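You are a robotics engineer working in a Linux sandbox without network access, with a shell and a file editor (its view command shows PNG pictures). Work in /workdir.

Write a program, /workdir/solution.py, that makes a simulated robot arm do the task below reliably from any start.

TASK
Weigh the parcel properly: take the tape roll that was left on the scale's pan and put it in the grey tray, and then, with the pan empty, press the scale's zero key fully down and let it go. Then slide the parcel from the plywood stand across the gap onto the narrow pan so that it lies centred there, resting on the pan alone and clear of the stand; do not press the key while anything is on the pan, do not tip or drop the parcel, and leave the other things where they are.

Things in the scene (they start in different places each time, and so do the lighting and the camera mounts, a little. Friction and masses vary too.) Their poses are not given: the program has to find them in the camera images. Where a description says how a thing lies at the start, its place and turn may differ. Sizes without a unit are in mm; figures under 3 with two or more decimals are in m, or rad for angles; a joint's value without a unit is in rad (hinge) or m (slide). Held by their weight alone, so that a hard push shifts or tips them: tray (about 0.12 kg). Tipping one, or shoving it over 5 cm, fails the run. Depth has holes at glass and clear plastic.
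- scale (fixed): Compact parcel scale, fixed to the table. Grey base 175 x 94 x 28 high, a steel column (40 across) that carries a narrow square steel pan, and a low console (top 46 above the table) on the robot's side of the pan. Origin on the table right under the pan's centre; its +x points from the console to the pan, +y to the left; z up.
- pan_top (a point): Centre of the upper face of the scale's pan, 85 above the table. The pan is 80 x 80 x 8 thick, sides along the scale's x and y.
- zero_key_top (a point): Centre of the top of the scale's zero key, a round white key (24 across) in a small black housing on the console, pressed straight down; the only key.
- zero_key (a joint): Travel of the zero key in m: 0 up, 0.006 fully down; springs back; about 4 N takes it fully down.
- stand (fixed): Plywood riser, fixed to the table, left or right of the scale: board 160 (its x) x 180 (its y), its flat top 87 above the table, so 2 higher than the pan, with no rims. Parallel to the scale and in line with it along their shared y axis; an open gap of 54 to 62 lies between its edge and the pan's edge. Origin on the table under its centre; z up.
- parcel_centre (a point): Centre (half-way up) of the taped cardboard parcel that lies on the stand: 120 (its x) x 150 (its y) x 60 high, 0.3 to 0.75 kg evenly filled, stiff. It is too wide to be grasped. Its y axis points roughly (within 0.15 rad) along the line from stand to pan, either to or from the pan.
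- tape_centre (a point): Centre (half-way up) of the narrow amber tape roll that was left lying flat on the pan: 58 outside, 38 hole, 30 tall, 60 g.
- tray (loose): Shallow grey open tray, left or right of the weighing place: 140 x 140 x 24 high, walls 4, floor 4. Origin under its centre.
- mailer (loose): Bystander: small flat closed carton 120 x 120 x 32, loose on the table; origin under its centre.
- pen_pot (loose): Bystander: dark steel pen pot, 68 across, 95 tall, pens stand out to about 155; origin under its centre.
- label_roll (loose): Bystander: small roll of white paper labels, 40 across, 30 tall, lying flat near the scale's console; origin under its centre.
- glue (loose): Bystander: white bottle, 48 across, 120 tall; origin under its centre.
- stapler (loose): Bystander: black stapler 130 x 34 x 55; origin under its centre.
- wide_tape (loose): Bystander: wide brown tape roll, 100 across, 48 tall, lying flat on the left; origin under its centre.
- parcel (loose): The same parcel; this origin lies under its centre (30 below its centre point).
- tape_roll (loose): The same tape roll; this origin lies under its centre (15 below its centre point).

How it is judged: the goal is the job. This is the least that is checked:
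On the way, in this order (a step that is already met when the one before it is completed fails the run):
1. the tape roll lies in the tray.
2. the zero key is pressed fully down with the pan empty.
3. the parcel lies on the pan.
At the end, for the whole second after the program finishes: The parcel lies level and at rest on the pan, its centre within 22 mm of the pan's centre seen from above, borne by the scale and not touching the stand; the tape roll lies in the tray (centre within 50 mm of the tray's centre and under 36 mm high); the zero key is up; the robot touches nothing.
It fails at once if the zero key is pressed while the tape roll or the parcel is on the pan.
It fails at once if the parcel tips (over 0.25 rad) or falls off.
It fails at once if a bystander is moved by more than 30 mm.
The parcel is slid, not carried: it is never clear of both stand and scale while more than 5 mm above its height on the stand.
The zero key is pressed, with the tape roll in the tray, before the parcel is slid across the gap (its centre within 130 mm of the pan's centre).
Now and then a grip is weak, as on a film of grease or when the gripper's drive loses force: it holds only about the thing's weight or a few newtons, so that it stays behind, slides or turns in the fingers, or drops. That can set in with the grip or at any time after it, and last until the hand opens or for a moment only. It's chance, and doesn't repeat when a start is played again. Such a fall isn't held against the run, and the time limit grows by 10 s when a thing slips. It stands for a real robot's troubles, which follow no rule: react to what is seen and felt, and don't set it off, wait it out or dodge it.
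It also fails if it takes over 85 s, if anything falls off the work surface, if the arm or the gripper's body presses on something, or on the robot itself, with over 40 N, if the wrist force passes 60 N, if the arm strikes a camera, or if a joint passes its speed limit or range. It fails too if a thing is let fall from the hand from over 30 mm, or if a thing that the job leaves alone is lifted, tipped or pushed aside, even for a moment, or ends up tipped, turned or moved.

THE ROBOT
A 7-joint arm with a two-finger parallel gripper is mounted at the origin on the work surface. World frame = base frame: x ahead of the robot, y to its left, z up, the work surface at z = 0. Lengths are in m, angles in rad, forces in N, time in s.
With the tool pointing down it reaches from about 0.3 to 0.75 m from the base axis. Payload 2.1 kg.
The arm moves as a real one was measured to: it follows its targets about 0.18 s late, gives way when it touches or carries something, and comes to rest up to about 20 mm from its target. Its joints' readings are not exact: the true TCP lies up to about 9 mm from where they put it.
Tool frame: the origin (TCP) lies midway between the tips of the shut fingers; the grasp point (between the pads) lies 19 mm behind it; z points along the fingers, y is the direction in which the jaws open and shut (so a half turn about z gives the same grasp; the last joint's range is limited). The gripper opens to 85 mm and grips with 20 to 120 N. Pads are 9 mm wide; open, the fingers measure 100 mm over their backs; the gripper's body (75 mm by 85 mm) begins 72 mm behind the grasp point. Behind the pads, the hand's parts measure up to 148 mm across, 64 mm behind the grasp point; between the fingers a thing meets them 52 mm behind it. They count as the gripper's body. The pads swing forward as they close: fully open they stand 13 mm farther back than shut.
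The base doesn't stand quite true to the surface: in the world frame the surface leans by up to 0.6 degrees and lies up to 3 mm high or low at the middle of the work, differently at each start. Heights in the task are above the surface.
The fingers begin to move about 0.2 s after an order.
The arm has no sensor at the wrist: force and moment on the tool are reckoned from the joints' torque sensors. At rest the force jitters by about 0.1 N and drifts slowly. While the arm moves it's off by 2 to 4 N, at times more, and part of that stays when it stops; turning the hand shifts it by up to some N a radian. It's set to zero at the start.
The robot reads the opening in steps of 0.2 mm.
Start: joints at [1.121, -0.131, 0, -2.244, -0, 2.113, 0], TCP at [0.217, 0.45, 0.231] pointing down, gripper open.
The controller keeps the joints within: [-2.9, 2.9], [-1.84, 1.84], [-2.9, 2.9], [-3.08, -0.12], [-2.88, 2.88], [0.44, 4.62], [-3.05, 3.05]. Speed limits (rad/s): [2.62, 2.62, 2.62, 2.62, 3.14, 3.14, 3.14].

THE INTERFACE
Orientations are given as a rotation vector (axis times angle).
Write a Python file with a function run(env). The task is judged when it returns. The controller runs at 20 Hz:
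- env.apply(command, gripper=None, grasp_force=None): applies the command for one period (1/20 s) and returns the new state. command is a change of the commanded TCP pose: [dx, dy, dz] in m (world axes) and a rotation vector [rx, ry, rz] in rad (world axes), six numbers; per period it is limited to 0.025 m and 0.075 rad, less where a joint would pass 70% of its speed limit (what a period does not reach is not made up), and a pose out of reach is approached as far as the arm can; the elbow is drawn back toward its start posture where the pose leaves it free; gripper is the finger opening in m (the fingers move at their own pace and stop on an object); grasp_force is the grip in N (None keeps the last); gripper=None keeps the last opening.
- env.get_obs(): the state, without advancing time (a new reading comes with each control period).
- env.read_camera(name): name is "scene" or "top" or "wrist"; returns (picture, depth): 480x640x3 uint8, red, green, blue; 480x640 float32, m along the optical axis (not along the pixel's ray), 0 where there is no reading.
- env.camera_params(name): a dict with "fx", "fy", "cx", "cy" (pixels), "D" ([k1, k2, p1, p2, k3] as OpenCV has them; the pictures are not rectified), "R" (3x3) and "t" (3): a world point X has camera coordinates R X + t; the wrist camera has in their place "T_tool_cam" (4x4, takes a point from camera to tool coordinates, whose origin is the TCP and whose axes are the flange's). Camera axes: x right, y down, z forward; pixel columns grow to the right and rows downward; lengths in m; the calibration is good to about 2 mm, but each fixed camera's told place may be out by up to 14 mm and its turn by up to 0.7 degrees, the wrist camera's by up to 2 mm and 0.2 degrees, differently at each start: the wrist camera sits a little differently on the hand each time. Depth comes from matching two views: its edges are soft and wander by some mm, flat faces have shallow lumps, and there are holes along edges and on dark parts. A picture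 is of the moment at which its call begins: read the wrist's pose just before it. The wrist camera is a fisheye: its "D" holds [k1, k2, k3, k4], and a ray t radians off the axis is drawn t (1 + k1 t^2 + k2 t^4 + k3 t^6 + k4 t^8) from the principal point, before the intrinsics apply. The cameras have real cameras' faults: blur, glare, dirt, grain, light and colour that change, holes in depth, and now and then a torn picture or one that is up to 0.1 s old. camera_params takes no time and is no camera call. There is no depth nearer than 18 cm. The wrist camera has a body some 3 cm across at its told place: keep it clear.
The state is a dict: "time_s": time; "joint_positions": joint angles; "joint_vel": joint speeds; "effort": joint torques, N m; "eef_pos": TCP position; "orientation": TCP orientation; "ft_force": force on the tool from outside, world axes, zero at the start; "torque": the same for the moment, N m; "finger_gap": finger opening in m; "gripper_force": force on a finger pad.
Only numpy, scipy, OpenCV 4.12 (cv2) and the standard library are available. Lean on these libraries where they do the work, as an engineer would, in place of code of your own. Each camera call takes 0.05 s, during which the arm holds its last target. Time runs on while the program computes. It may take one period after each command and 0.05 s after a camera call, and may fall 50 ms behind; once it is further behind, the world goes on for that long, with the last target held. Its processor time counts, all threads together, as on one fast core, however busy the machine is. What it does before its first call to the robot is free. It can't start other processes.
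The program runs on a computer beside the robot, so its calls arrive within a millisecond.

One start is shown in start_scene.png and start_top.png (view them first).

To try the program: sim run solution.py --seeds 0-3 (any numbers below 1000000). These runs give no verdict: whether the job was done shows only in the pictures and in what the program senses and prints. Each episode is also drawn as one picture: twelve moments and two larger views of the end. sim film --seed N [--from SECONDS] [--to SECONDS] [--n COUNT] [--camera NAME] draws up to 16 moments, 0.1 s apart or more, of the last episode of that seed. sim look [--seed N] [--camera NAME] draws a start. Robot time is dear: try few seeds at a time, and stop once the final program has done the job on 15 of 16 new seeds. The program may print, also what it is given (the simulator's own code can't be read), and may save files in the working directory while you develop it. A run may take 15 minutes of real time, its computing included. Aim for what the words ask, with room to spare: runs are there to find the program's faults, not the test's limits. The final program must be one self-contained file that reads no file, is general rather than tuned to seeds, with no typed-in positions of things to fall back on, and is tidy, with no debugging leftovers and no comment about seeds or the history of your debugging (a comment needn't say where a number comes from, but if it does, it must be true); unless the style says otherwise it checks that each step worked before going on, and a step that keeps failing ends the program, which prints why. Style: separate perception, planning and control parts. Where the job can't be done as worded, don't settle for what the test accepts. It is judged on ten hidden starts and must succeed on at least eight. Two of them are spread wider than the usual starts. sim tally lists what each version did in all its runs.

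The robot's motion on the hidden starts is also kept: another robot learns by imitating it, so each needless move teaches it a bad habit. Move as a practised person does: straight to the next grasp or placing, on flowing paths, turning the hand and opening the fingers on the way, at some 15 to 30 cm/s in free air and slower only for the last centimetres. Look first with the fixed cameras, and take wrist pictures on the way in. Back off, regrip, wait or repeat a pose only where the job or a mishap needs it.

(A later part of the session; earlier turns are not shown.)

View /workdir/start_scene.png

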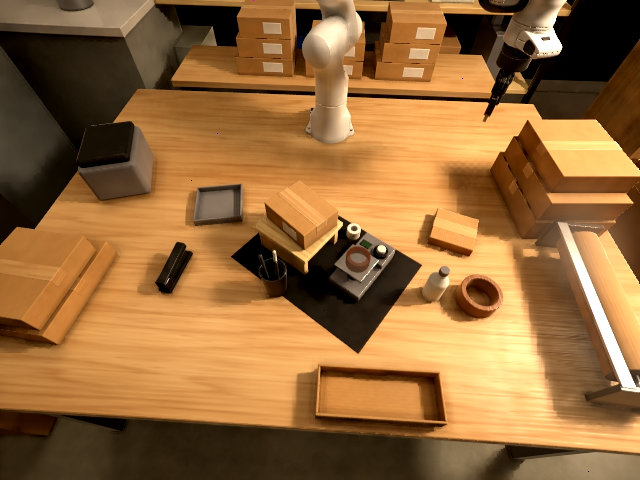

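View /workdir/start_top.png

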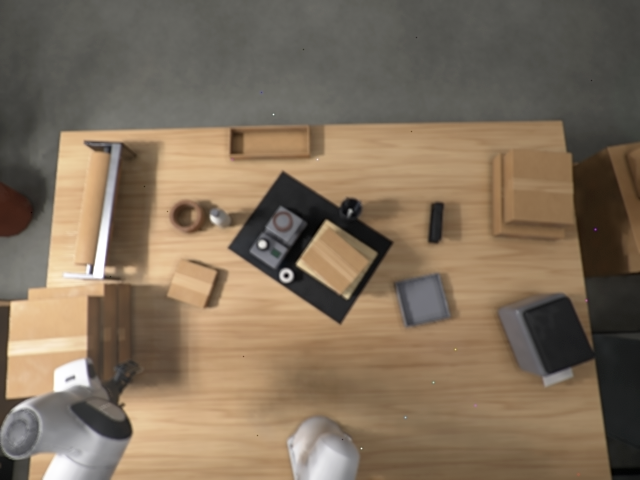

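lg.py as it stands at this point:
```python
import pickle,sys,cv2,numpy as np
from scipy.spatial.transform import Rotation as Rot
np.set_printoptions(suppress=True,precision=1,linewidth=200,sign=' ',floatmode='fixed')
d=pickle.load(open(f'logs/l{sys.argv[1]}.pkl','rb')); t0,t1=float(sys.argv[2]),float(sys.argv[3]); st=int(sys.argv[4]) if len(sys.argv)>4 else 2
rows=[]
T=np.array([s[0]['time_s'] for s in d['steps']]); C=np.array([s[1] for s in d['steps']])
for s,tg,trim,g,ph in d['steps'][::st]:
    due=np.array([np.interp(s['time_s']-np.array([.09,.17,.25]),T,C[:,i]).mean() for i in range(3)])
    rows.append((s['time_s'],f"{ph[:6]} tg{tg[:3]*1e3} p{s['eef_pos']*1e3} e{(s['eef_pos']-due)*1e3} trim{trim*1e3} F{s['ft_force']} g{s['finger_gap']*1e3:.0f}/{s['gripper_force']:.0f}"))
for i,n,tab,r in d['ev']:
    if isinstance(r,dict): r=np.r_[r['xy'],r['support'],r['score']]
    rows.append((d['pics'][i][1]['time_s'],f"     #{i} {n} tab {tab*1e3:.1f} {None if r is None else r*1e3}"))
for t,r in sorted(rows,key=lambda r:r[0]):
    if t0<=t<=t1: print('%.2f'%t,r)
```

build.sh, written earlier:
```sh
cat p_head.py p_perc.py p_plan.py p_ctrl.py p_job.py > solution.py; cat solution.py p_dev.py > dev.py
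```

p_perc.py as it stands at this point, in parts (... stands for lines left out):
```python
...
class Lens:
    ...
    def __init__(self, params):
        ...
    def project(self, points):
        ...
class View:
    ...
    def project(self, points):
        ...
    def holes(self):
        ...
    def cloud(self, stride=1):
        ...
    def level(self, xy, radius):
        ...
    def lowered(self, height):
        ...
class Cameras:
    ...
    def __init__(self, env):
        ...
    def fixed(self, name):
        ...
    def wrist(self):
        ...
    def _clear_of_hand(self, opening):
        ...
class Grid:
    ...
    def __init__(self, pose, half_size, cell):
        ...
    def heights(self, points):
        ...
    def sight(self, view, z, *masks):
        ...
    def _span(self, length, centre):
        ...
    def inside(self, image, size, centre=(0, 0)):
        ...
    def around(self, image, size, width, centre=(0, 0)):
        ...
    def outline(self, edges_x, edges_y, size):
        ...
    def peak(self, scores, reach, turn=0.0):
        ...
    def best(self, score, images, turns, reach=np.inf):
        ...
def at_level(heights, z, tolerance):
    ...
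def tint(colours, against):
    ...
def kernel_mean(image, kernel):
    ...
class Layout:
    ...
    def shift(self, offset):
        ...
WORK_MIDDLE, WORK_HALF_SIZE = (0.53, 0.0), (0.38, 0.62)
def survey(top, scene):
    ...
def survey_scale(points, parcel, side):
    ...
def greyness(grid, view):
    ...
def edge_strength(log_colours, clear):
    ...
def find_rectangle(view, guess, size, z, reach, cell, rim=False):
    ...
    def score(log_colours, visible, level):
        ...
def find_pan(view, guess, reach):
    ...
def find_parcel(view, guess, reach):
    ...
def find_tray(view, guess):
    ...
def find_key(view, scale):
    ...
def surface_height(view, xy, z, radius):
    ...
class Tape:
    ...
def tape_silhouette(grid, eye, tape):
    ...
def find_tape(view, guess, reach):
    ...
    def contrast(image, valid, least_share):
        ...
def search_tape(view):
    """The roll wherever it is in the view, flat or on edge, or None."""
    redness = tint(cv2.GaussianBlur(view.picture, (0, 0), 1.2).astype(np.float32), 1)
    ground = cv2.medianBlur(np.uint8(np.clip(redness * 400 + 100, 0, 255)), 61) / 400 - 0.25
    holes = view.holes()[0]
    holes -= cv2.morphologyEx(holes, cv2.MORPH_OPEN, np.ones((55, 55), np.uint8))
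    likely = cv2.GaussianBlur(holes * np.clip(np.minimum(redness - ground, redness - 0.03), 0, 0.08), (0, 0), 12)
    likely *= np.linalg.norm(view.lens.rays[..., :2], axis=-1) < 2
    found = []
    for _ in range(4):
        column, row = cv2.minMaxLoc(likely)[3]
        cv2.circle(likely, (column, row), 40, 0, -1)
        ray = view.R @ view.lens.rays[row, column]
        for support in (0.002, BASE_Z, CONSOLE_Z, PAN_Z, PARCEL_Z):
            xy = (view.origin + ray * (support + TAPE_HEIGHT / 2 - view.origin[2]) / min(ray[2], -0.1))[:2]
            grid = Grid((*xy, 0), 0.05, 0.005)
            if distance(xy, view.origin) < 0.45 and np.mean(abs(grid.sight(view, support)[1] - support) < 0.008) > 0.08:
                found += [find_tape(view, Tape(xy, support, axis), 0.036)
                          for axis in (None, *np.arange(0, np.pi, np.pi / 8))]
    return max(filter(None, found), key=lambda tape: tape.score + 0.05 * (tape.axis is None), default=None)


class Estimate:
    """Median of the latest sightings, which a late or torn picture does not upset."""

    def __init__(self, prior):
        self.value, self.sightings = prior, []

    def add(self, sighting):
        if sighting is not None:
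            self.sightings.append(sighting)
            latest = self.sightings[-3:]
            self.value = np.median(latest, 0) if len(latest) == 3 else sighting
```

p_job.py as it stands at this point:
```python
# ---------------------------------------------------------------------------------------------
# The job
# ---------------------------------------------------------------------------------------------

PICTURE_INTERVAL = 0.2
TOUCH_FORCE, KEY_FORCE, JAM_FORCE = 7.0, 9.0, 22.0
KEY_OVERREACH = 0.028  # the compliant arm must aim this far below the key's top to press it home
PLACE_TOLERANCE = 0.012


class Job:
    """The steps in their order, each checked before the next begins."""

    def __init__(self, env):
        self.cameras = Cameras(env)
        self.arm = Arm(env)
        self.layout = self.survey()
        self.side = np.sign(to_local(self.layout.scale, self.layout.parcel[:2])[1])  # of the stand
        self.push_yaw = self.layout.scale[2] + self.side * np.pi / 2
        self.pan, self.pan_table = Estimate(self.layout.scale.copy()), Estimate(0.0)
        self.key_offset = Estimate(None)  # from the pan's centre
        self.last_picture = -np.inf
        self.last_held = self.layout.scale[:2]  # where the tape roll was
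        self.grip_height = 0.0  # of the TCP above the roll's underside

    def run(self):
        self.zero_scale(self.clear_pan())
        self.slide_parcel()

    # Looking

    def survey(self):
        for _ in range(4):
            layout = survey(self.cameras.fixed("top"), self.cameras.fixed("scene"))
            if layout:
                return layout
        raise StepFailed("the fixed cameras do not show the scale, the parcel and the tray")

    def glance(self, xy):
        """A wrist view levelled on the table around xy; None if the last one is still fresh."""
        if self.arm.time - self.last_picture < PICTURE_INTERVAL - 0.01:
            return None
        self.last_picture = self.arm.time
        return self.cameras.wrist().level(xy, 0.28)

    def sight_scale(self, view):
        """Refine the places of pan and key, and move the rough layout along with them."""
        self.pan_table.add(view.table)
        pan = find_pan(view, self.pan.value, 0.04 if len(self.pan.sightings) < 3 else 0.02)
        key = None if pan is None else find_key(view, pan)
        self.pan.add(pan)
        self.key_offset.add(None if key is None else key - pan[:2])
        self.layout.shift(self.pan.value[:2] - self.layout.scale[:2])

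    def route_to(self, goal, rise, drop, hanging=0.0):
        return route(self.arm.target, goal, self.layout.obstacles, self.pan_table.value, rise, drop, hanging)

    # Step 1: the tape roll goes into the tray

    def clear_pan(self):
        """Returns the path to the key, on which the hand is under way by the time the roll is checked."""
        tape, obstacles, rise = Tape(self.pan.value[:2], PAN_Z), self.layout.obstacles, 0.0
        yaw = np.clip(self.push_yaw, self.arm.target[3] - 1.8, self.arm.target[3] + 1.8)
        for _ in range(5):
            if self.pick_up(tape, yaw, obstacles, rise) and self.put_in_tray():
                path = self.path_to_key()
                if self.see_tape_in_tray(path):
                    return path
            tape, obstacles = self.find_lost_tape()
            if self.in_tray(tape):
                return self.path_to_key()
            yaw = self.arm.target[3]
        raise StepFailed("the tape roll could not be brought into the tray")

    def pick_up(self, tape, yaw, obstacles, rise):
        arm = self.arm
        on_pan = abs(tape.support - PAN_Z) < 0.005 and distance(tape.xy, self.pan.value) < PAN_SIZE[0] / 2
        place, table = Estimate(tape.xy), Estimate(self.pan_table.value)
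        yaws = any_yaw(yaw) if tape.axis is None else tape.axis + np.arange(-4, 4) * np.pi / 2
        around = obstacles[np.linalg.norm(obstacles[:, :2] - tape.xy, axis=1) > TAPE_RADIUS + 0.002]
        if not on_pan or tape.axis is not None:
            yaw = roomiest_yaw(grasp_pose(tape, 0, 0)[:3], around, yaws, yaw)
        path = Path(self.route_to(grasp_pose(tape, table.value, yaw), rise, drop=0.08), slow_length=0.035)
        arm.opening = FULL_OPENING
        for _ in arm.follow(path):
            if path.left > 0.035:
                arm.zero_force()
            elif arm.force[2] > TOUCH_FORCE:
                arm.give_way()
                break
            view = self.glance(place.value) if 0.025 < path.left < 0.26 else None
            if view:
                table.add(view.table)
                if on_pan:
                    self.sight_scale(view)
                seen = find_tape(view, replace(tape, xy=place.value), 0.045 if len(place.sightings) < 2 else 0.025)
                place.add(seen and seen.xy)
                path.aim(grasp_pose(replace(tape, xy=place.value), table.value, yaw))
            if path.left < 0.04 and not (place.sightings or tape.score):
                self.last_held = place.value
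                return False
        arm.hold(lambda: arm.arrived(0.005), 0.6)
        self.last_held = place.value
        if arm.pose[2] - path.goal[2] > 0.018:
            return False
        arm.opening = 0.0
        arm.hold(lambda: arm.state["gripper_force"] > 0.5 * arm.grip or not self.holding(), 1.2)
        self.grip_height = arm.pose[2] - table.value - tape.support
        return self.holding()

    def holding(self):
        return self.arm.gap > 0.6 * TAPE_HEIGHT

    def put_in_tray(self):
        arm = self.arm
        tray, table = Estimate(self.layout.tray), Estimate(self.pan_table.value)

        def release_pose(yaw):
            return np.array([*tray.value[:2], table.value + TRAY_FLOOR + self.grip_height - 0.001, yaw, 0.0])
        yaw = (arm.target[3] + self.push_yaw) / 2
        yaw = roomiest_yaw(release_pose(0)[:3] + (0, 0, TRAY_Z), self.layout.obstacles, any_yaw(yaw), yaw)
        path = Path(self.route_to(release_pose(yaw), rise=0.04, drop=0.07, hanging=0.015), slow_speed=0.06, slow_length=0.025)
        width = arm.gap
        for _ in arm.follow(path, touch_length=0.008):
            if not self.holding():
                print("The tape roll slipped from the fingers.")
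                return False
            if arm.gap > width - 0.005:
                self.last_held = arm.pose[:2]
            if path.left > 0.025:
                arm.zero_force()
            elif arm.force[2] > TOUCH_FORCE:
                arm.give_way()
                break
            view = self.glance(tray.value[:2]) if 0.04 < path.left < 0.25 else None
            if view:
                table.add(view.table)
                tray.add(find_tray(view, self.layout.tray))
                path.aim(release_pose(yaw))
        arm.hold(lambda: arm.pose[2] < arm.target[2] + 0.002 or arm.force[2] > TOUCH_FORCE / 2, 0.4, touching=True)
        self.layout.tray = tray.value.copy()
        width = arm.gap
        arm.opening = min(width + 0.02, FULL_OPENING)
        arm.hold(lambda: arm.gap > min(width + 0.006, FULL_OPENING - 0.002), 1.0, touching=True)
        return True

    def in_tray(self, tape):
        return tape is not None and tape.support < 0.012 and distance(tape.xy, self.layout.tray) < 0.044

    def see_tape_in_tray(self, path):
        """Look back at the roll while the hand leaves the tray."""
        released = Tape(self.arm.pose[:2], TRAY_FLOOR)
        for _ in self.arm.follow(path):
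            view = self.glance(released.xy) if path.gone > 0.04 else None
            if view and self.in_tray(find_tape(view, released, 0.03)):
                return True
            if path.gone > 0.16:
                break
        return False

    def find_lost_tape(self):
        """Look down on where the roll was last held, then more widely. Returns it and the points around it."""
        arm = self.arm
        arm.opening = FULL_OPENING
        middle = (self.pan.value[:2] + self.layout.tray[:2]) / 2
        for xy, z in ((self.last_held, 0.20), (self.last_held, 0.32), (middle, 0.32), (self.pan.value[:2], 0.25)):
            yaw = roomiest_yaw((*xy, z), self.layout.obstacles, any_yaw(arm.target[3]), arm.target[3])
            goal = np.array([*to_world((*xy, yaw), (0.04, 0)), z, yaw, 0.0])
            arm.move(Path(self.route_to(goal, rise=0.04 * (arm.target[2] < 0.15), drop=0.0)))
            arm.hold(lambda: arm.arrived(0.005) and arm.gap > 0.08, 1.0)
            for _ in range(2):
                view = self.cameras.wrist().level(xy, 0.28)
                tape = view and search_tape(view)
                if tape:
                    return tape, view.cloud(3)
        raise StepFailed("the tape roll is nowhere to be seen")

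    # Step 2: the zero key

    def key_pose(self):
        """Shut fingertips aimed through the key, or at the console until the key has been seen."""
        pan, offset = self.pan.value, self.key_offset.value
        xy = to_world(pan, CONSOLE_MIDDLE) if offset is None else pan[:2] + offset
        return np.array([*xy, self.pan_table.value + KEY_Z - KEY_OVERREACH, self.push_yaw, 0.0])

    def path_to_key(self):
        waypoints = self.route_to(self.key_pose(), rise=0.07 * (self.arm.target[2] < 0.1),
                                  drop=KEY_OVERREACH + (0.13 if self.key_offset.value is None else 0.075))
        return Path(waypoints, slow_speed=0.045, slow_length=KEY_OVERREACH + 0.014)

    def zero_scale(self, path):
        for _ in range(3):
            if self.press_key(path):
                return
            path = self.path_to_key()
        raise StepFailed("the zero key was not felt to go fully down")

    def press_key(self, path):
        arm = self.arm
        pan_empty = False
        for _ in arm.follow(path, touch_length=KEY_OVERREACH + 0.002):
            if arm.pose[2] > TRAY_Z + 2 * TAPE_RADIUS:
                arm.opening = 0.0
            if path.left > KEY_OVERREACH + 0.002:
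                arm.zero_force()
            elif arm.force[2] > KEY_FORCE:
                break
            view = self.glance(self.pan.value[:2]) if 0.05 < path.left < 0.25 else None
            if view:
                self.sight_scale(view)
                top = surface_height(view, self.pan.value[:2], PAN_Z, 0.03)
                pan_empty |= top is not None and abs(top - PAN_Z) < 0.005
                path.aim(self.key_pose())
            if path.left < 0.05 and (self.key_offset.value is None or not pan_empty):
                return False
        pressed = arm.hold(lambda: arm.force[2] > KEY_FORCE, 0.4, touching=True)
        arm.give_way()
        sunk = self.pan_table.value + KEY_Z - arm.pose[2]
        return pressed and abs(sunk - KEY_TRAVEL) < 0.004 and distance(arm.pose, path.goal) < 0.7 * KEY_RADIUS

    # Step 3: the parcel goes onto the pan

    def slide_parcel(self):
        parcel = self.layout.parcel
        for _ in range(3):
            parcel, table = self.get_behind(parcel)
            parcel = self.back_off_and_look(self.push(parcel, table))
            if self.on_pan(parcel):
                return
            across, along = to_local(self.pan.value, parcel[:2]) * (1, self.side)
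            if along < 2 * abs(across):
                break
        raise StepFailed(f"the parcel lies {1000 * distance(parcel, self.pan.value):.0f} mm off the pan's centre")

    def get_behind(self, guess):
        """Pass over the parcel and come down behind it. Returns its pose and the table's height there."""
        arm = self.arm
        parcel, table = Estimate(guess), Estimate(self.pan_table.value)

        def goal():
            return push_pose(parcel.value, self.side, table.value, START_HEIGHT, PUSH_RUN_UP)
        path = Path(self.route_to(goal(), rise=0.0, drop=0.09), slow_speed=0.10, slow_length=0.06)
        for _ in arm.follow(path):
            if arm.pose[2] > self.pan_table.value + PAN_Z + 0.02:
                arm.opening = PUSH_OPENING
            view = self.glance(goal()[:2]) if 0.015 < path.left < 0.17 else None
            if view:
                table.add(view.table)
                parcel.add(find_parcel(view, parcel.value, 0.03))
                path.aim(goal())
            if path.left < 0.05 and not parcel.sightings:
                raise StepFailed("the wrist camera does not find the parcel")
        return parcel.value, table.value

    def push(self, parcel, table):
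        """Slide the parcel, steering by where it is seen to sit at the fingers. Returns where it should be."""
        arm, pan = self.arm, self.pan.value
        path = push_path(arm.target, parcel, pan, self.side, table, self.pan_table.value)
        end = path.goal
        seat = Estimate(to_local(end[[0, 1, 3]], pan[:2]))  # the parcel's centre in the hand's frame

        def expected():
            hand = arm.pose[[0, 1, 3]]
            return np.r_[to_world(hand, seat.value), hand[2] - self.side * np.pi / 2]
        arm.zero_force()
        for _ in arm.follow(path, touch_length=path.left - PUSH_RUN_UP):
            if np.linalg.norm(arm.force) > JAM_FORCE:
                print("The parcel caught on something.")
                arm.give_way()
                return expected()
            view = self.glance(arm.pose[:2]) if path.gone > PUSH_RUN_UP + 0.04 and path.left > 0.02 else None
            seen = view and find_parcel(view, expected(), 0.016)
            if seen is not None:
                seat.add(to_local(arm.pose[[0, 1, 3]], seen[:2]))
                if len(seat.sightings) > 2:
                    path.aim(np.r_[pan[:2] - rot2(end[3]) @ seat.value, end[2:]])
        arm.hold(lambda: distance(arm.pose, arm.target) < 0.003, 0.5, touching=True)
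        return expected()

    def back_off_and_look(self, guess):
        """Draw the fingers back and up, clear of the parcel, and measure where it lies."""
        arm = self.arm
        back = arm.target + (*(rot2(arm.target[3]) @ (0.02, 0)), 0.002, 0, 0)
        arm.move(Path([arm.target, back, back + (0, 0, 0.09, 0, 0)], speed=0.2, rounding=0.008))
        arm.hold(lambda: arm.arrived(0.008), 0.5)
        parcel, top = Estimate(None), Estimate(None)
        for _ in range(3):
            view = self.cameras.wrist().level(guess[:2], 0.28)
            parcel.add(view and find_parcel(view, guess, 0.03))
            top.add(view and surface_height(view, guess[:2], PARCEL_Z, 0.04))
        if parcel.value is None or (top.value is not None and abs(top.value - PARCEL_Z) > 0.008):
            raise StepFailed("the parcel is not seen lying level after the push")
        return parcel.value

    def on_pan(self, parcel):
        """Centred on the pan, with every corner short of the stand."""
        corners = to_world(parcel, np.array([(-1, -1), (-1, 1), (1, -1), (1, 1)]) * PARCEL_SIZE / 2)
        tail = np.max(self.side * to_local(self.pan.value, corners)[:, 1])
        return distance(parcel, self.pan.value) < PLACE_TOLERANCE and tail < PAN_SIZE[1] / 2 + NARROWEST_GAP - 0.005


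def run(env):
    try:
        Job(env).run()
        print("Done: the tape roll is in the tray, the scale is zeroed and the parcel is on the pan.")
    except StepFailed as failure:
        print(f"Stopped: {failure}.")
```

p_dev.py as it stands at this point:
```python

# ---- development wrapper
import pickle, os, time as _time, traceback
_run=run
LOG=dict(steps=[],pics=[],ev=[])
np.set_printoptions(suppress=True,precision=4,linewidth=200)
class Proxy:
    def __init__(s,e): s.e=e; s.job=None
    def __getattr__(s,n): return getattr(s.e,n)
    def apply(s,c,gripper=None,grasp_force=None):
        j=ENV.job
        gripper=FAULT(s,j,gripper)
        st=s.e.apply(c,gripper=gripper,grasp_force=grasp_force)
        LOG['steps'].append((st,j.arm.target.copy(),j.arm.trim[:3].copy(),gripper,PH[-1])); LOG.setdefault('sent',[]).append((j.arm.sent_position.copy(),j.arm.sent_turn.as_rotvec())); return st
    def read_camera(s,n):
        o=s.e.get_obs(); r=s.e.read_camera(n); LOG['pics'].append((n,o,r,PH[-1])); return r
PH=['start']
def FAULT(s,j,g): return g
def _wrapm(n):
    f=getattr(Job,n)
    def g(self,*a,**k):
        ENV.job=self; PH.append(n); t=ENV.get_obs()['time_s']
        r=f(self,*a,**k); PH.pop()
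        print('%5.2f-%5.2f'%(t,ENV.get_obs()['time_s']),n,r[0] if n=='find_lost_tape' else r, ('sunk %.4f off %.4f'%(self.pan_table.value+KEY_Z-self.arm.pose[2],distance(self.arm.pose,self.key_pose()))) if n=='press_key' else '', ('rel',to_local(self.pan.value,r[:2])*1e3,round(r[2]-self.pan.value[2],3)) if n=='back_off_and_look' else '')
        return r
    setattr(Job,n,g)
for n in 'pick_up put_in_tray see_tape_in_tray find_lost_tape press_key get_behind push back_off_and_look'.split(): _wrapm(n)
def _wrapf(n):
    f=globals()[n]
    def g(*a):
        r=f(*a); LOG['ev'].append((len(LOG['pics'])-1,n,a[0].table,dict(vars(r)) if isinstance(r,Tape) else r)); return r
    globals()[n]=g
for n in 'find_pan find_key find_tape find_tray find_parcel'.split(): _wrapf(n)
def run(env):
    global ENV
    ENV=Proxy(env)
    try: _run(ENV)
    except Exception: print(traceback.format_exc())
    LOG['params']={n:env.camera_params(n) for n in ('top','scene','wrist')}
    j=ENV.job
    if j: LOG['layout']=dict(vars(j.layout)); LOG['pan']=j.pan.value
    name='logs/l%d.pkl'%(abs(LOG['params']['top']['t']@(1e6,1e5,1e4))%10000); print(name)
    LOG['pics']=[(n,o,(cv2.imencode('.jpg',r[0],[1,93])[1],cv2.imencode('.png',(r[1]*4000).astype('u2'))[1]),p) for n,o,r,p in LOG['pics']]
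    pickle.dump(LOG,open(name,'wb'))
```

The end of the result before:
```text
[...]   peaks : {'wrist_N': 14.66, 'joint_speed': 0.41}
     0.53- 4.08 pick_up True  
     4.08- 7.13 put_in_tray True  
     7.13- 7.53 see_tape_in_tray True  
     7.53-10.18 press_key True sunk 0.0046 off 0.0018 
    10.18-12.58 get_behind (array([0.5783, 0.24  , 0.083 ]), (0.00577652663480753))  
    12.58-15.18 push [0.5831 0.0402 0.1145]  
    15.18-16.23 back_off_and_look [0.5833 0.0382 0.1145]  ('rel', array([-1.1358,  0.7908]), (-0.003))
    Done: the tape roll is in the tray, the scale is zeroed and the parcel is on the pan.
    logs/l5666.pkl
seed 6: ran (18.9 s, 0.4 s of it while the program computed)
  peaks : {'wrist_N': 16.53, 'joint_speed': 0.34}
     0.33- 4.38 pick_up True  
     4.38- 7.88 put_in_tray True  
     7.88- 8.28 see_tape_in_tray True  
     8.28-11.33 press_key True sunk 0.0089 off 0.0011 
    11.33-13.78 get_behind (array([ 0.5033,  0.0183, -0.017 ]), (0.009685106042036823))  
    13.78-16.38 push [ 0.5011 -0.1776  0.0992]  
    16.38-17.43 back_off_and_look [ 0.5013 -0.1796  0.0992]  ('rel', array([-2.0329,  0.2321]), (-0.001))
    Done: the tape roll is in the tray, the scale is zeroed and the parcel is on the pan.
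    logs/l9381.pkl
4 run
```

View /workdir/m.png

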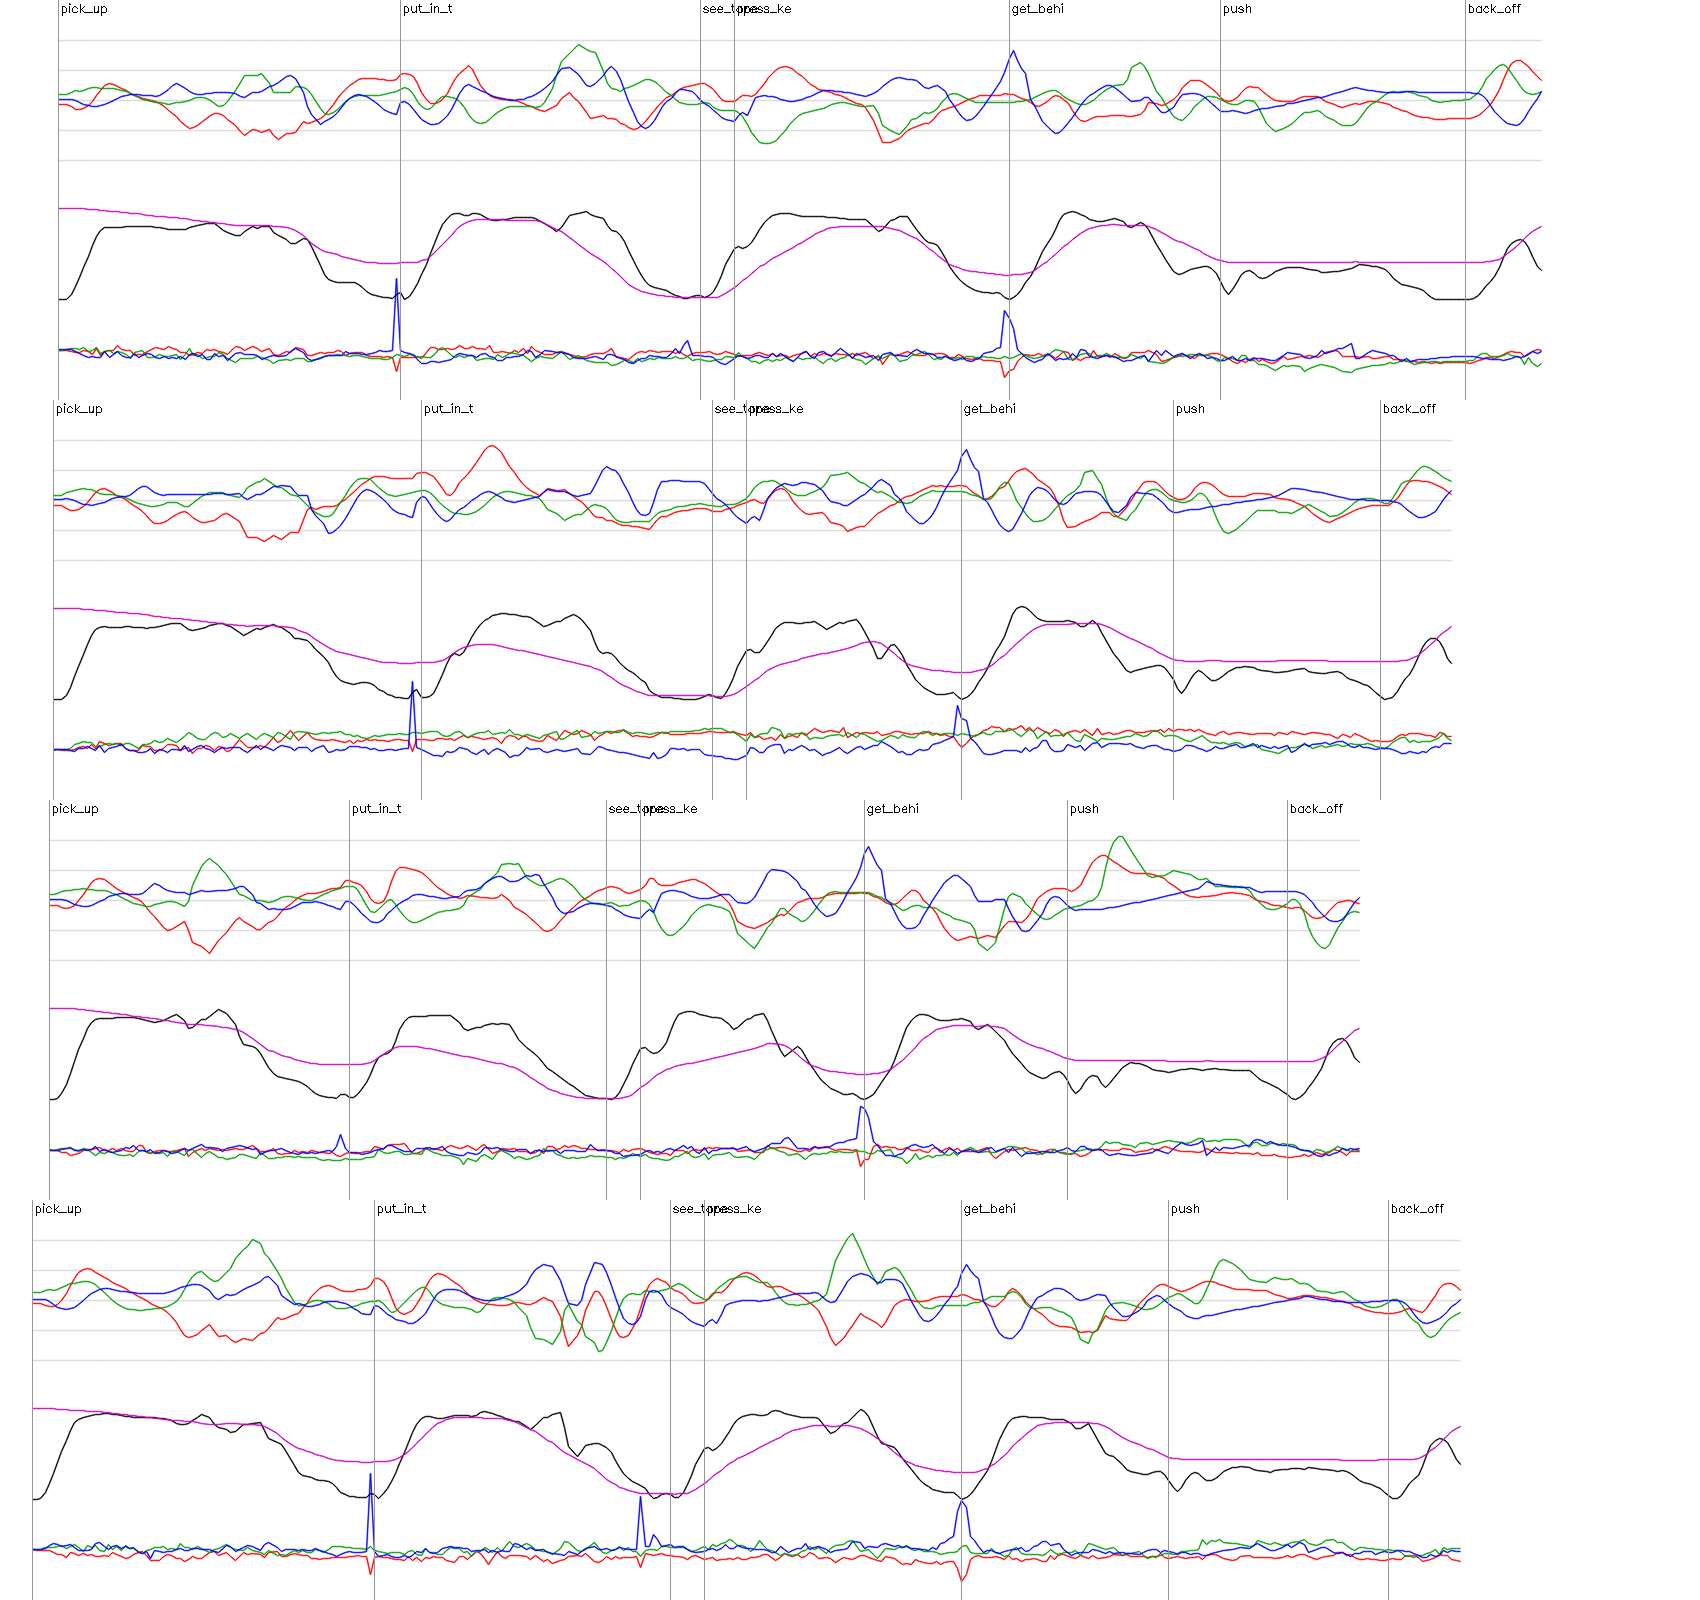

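```bash
cd /workdir; python3 lg.py 9381 5.8 8.3 2; python3 lg.py 1088 6.9 8.5 2; sim film --seed 6 --from 13.3 --to 17.3 --n 12 --camera wrist
```

```text
5.88 put_in tg[ 411.5  116.3  199.4] p[ 424.1   71.4  203.7] e[-0.9  0.4  0.1] trim[-0.7 -2.9  0.6] F[-0.6  0.9 -0.7] g55/59
5.98 put_in tg[ 404.0  141.3  189.4] p[ 416.1   97.9  202.0] e[-1.0  0.3  0.6] trim[-0.6 -2.9  0.6] F[-2.9  1.1 -0.6] g55/59
6.08 put_in tg[ 397.0  164.9  176.1] p[ 408.8  123.1  196.7] e[-0.5 -0.5  1.1] trim[-0.6 -2.9  0.6] F[-1.8  1.1  2.1] g55/59
6.13      #8 find_tray tab 7.8 None
6.23 put_in tg[ 386.5  200.0  155.0] p[ 397.7  157.5  181.3] e[-0.7 -2.6  2.7] trim[-0.6 -2.9  0.5] F[-2.2  2.0  0.0] g55/59
6.33 put_in tg[ 379.5  223.4  141.0] p[ 391.0  177.2  170.0] e[-0.4 -6.4  5.2] trim[-0.5 -2.6  0.3] F[-1.8  0.1 -0.1] g55/59
6.33      #9 find_tray tab 8.5 None
6.48 put_in tg[ 369.1  258.5  120.6] p[ 380.9  211.7  149.7] e[ 0.0 -7.0  5.8] trim[-0.5 -2.4  0.1] F[-3.2 -0.4 -0.9] g55/59
6.53      #10 find_tray tab 9.2 [ 355.4  297.6    0.0]
6.63 put_in tg[ 365.4  267.8  108.4] p[ 367.9  247.7  126.9] e[-2.8 -5.3  3.3] trim[-0.5 -1.7 -0.4] F[-3.6  0.3 -1.6] g55/59
6.73 put_in tg[ 360.1  284.1   94.0] p[ 358.7  265.0  112.7] e[-7.8 -0.7 -0.6] trim[-0.2 -1.3 -0.6] F[-2.2  2.5 -0.6] g55/59
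6.73      #11 find_tray tab 9.8 [ 352.4  318.6    0.0]
6.88 put_in tg[ 353.5  311.4   67.6] p[ 356.8  277.9   96.5] e[-4.3 -4.1 -0.0] trim[ 0.2 -1.2 -0.5] F[-2.3 -0.6 -0.5] g55/59
6.93      #12 find_tray tab 9.7 [ 352.4  318.6    0.0]
7.03 put_in tg[ 352.6  316.7   43.4] p[ 356.3  299.2   77.6] e[ 1.5 -7.1  6.3] trim[ 0.4 -0.8 -0.7] F[-4.0  2.4  1.2] g55/59
7.13 put_in tg[ 352.5  317.5   35.5] p[ 353.4  305.9   60.3] e[ 0.5 -8.5  5.8] trim[ 0.1  0.6 -1.7] F[-3.4 -0.8  0.2] g55/59
7.23 put_in tg[ 352.4  318.0   29.6] p[ 349.4  311.6   44.3] e[-3.2 -5.0  2.3] trim[ 0.1  1.9 -2.6] F[-3.0 -0.0 -0.3] g55/59
7.33 put_in tg[ 352.4  318.3   23.6] p[ 346.4  316.4   32.4] e[-6.0 -1.2 -1.4] trim[ 0.8  2.6 -3.0] F[-2.9  1.3  0.7] g55/59
7.43 put_in tg[ 352.4  318.4   17.6] p[ 346.6  319.0   23.8] e[-5.8  0.9 -3.9] trim[ 1.8  2.7 -3.0] F[-2.4  0.8  0.3] g55/59
7.53 put_in tg[ 352.4  318.5   13.7] p[ 349.0  319.2   18.1] e[-3.4  0.9 -3.7] trim[ 2.7  2.5 -3.0] F[-2.2 -0.5  0.2] g55/59
7.63 put_in tg[ 350.9  319.2   16.4] p[ 353.6  320.0   16.9] e[ 1.2  1.6  0.2] trim[ 3.0  2.4 -3.0] F[-1.3 -0.3  1.3] g55/59
7.73 put_in tg[ 350.9  319.2   16.4] p[ 355.2  319.9   16.5] e[ 3.3  1.2  1.5] trim[ 2.5  2.3 -3.0] F[-1.9  0.1  5.2] g55/59
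7.83 put_in tg[ 350.9  319.2   16.4] p[ 354.6  320.6   16.3] e[ 3.2  1.6  0.9] trim[ 1.7  2.1 -3.0] F[-1.3  1.1  1.3] g61/0
7.93 see_ta tg[ 350.9  319.2   17.7] p[ 353.0  321.3   15.2] e[ 2.1  2.1 -1.2] trim[ 1.1  1.9 -2.9] F[-1.7  0.8  1.7] g75/0
8.03 see_ta tg[ 350.9  319.2   24.3] p[ 352.3  321.9   15.0] e[ 1.4  2.7 -1.9] trim[ 0.8  1.5 -2.7] F[-2.3  0.9  1.1] g75/0
8.13 see_ta tg[ 350.9  319.2   38.3] p[ 351.1  321.2   17.3] e[ 0.2  1.9 -3.0] trim[ 0.7  1.2 -2.5] F[-3.1  0.2  0.3] g75/0
8.23 see_ta tg[ 351.0  318.4   59.3] p[ 350.3  320.1   25.5] e[-0.6  0.9 -3.9] trim[ 0.7  1.0 -2.3] F[-1.8 -0.1 -0.7] g75/0
8.23      #13 find_tape tab 11.0 [  353.8   321.0     4.0  1315.7]
7.03 put_in tg[ 414.6  321.4   54.6] p[ 426.1  306.7   79.6] e[-2.8 -0.8  2.2] trim[-4.7 -2.6  2.2] F[ 3.2  6.3 -0.1] g55/44
7.13 put_in tg[ 413.7  322.4   39.3] p[ 416.2  315.9   70.5] e[-2.9 -1.1  4.8] trim[-4.5 -2.4  2.0] F[ 5.1  5.9  0.8] g55/44
7.23 put_in tg[ 413.5  322.6   30.9] p[ 411.4  318.9   55.8] e[-3.4 -2.4  5.1] trim[-4.1 -2.1  1.2] F[ 5.3  6.2 -0.1] g55/44
7.33 put_in tg[ 413.5  322.7   24.9] p[ 409.6  318.7   41.6] e[-4.1 -3.6  4.0] trim[-3.5 -1.6  0.3] F[ 6.7  5.9 -0.7] g55/44
7.43 put_in tg[ 413.4  322.7   18.9] p[ 409.2  318.9   30.5] e[-4.3 -3.7  1.3] trim[-2.8 -1.0 -0.4] F[ 5.4  6.0 -1.0] g55/44
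7.53 put_in tg[ 413.4  322.8   12.9] p[ 409.0  319.1   21.5] e[-4.4 -3.6 -1.6] trim[-2.1 -0.4 -0.4] F[ 4.7  5.9 -1.9] g55/44
7.63 put_in tg[ 413.4  322.8    8.8] p[ 408.7  319.2   14.6] e[-4.7 -3.6 -2.5] trim[-1.4  0.2 -0.4] F[ 4.7  5.4 -2.5] g55/44
7.73 put_in tg[ 413.4  322.8    8.2] p[ 409.4  319.9   11.5] e[-4.0 -2.9 -0.5] trim[-0.5  0.9 -0.4] F[ 4.6  5.5 -0.9] g55/44
7.83 put_in tg[ 413.4  322.8    8.2] p[ 410.6  320.9   11.9] e[-2.8 -1.8  3.0] trim[ 0.2  1.3 -0.4] F[ 5.7  5.8 -2.6] g55/44
7.93 put_in tg[ 413.4  322.8    8.2] p[ 411.0  321.3   11.3] e[-2.4 -1.5  3.2] trim[ 0.7  1.6 -0.4] F[ 5.2  6.1  0.4] g55/44
8.03 put_in tg[ 413.4  322.8    8.2] p[ 411.5  321.7   11.3] e[-1.9 -1.1  3.2] trim[ 1.1  1.9 -0.4] F[ 5.3  6.3  0.2] g55/44
8.13 put_in tg[ 413.4  322.8    8.2] p[ 411.7  321.9   11.3] e[-1.7 -0.9  3.1] trim[ 1.4  2.1 -0.4] F[ 5.4  6.2 -0.1] g55/44
8.23 put_in tg[ 413.4  322.8    8.2] p[ 411.9  322.1   11.3] e[-1.5 -0.7  3.1] trim[ 1.7  2.2 -0.4] F[ 5.5  6.4  0.0] g55/44
8.33 put_in tg[ 413.4  322.8    8.2] p[ 412.0  322.1   10.9] e[-1.4 -0.7  2.8] trim[ 1.9  2.4 -0.4] F[ 5.7  7.2 -1.7] g61/0
8.43 see_ta tg[ 413.4  322.8    9.5] p[ 411.5  321.8    9.3] e[-1.9 -1.0  1.1] trim[ 2.2  2.5 -0.5] F[ 6.1  7.3 -1.9] g75/0
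picture: /workdir/pics/part_0_6.png
```

View /workdir/pics/part_0_6.png

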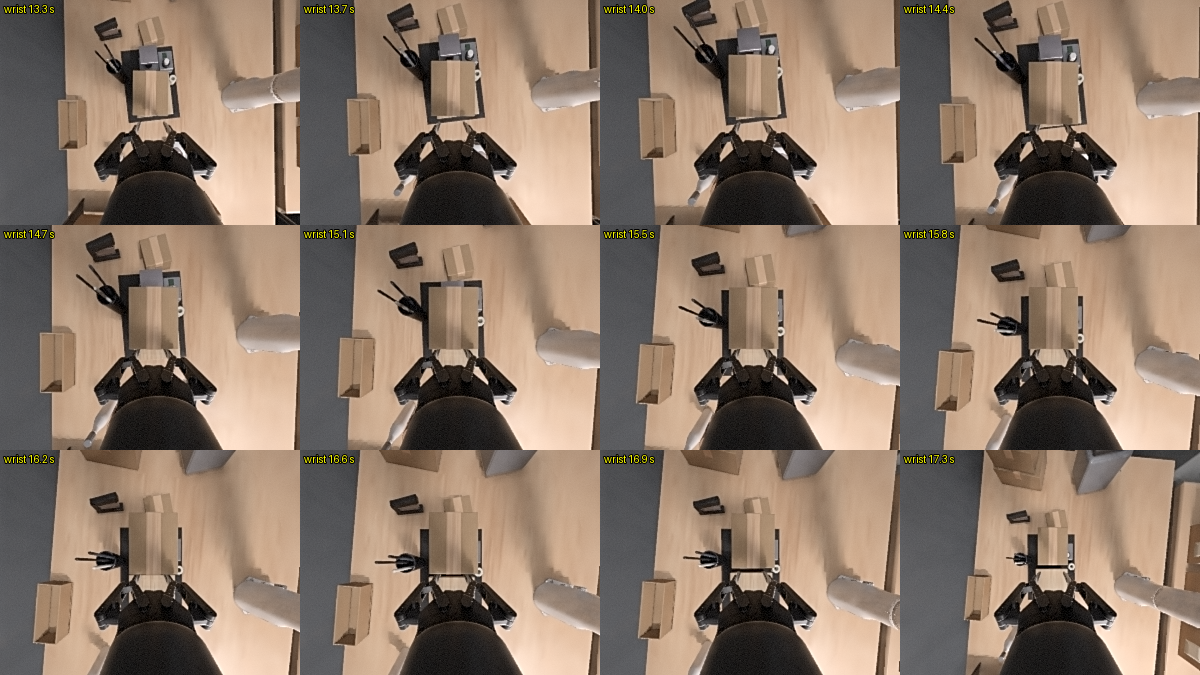

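```bash
cd /workdir; cat > ed.py <<'E'
def sub(f,*pairs):
    s=open(f).read()
    for a,b in pairs:
        assert a in s,a
        s=s.replace(a,b)
    open(f,'w').write(s)
E
python3 - <<'E'
from ed import sub
sub('p_perc.py',('''        self.value, self.sightings = prior, []
''','''        self.value, self.sightings = prior, 0
        self.latest = deque([] if prior is None else [prior], maxlen=3)
'''),('''            self.sightings.append(sighting)
            latest = self.sightings[-3:]
            self.value = np.median(latest, 0) if len(latest) == 3 else sighting
''','''            self.sightings += 1
            self.latest.append(sighting)
            self.value = np.median(self.latest, 0)
'''),("Median of the latest sightings, which","Median of the latest sightings (at first of the prior too), which"))
sub('p_job.py',("len(self.pan.sightings)","self.pan.sightings"),("len(place.sightings) < 2","place.sightings < 2"),("len(seat.sightings) > 2","seat.sightings > 1"),
("not (place.sightings or tape.score)","place.sightings < 2 and not tape.score"),("not parcel.sightings","parcel.sightings < 2"),
("        arm.hold(lambda: arm.pose[2] < arm.target[2] + 0.002 or arm.force[2] > TOUCH_FORCE / 2, 0.4, touching=True)\n",""),("slow_speed=0.06, slow_length=0.025","slow_speed=0.05, slow_length=0.025"))
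sub('p_dev.py',("def FAULT(s,j,g): return g","""FT=None; F0=[]
def FAULT(s,j,g):
    if FT is not None and PH[-1]=='put_in_tray':
        t=s.e.get_obs()['time_s']
        if not F0: F0.append(t)
        if FT<=t-F0[0]<FT+(.6 if FT==0 else .2): return .064
    return g"""),("    LOG['params']=","    import collections; print(dict(collections.Counter((LOG['pics'][i][3][:3]+':'+n[5:]) for i,n,_,r in LOG['ev'] if r is not None)))\n    LOG['params']="))
E
cat > fault.sh <<'E'
# seed:time ...
for a in "$@"; do s=${a%:*}; t=${a#*:}; sed "s/^FT=None/FT=$t/" dev.py > f_$s.py; (sim run f_$s.py --seeds $s > f_$s.txt 2>&1) & done; wait
for a in "$@"; do s=${a%:*}; echo "== $a"; grep -v -e printed f_$s.txt | sed 's/(forces smoothed.*limit)//; s/np.float64//g'; done
E
sh build.sh; sh fault.sh 7:0 8:0.7 9:1.2 10:1.6
```

```text
== 7:0
seed 7: ran (22.26 s, 0.71 s of it while the program computed)
  peaks : {'wrist_N': 16.14, 'joint_speed': 0.34}
     0.38- 4.23 pick_up True  
    The tape roll slipped from the fingers.
     4.23- 5.38 put_in_tray False  
     5.38- 6.92 find_lost_tape Tape(xy=array([0.5485, 0.0479]), support=0.085, axis=None, score=1.113646149635315)  
     6.92- 8.72 pick_up True  
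     8.72-11.68 put_in_tray True  
    11.68-12.07 see_tape_in_tray True  
    12.07-14.68 press_key True sunk 0.0097 off 0.0016 
    14.68-17.18 get_behind (array([ 0.527 , -0.1421,  0.117 ]), (0.004019116751228915))  
    17.18-19.73 push [ 0.5383  0.0468 -0.0274]  
    19.73-20.77 back_off_and_look [ 0.5384  0.0488 -0.0274]  ('rel', array([-1.7915,  0.5654]), (0.003))
    Done: the tape roll is in the tray, the scale is zeroed and the parcel is on the pan.
    {'pic:pan': 8, 'pic:key': 8, 'pic:tape': 8, 'put:tray': 6, 'fin:tape': 11, 'see:tape': 1, 'pre:pan': 1, 'pre:key': 1, 'get:parcel': 4, 'pus:parcel': 7, 'bac:parcel': 3}
    logs/l7203.pkl
seed 7 drawn, picture: /workdir/pics/film_29_7.png
1 run
== 8:0.7
seed 8: ran (24.02 s, 0.57 s of it while the program computed)
  peaks : {'wrist_N': 15.43, 'joint_speed': 0.45}
     0.28- 3.98 pick_up True  
    The tape roll slipped from the fingers.
     3.98- 5.42 put_in_tray False  
     5.42- 6.74 find_lost_tape Tape(xy=array([0.1852, 0.2399]), support=0.002, axis=None, score=1.149875283241272)  
     6.74- 9.64 pick_up True  
     9.64-11.94 put_in_tray True  
    11.94-12.34 see_tape_in_tray True  
    12.34-14.74 press_key False sunk 0.0104 off 0.0011 
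    14.74-16.54 press_key True sunk 0.0091 off 0.0008 
    16.54-18.94 get_behind (array([ 0.5981,  0.1552, -0.217 ]), (0.00805764652497866))  
    18.94-21.49 push [ 0.5676 -0.0365 -0.1706]  
    21.49-22.54 back_off_and_look [ 0.5693 -0.0389 -0.1706]  ('rel', array([-0.1497,  0.1511]), (-0.004))
    Done: the tape roll is in the tray, the scale is zeroed and the parcel is on the pan.
    {'pic:pan': 6, 'pic:key': 6, 'pic:tape': 12, 'fin:tape': 9, 'put:tray': 5, 'see:tape': 1, 'pre:pan': 10, 'pre:key': 6, 'get:parcel': 4, 'pus:parcel': 7, 'bac:parcel': 3}
    logs/l6690.pkl
seed 8 drawn, picture: /workdir/pics/film_30_8.png
1 run
== 9:1.2
seed 9: ran (23.7 s, 0.75 s of it while the program computed)
  peaks : {'wrist_N': 12.12, 'joint_speed': 0.4}
     0.47- 4.92 pick_up True  
    The tape roll slipped from the fingers.
     4.92- 6.88 put_in_tray False  
     6.88- 7.99 find_lost_tape Tape(xy=array([0.4632, 0.2023]), support=0.002, axis=None, score=0.8410412073135376)  
     7.99-10.24 pick_up True  
    10.24-12.39 put_in_tray True  
    12.39-12.79 see_tape_in_tray True  
    12.79-16.19 press_key True sunk 0.0061 off 0.0024 
    16.19-18.59 get_behind (array([0.6578, 0.0079, 0.183 ]), (0.0038743401397006256))  
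    18.59-21.19 push [ 0.6876 -0.1896  0.2134]  
    21.19-22.24 back_off_and_look [ 0.6884 -0.1935  0.2134]  ('rel', array([-0.0074, -1.5427]), (-0.003))
    Done: the tape roll is in the tray, the scale is zeroed and the parcel is on the pan.
    {'pic:pan': 6, 'pic:key': 5, 'pic:tape': 12, 'fin:tape': 12, 'put:tray': 1, 'see:tape': 1, 'pre:pan': 5, 'pre:key': 5, 'get:parcel': 4, 'pus:parcel': 7, 'bac:parcel': 3}
    logs/l2813.pkl
seed 9 drawn, picture: /workdir/pics/film_32_9.png
1 run
== 10:1.6
seed 10: ran (31.37 s, 1.22 s of it while the program computed)
  peaks : {'wrist_N': 18.67, 'joint_speed': 0.59}
     0.45- 4.55 pick_up True  
    The tape roll slipped from the fingers.
     4.55- 6.95 put_in_tray False  
     6.95- 8.41 find_lost_tape Tape(xy=array([0.7304, 0.6233]), support=0.002, axis=(1.5707963267948966), score=0.5814399719238281)  
     8.41-11.51 pick_up False  
    11.51-13.92 find_lost_tape Tape(xy=array([0.4461, 0.4867]), support=0.002, axis=None, score=0.7651854753494263)  
    13.92-17.77 pick_up False  
    17.77-20.08 find_lost_tape Tape(xy=array([0.4436, 0.484 ]), support=0.002, axis=None, score=0.8569073677062988)  
    20.08-21.18 pick_up False  
    21.18-23.85 find_lost_tape Tape(xy=array([0.4456, 0.4861]), support=0.002, axis=None, score=0.6718857884407043)  
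    23.85-27.55 pick_up False  
    27.55-29.91 find_lost_tape Tape(xy=array([0.4903, 0.4062]), support=0.002, axis=None, score=0.7673312425613403)  
    Stopped: the tape roll could not be brought into the tray.
    {'pic:pan': 3, 'pic:key': 3, 'pic:tape': 19, 'put:tray': 5, 'fin:tape': 12}
    logs/l6341.pkl
seed 10 drawn, picture: /workdir/pics/film_31_10.png
1 run
```

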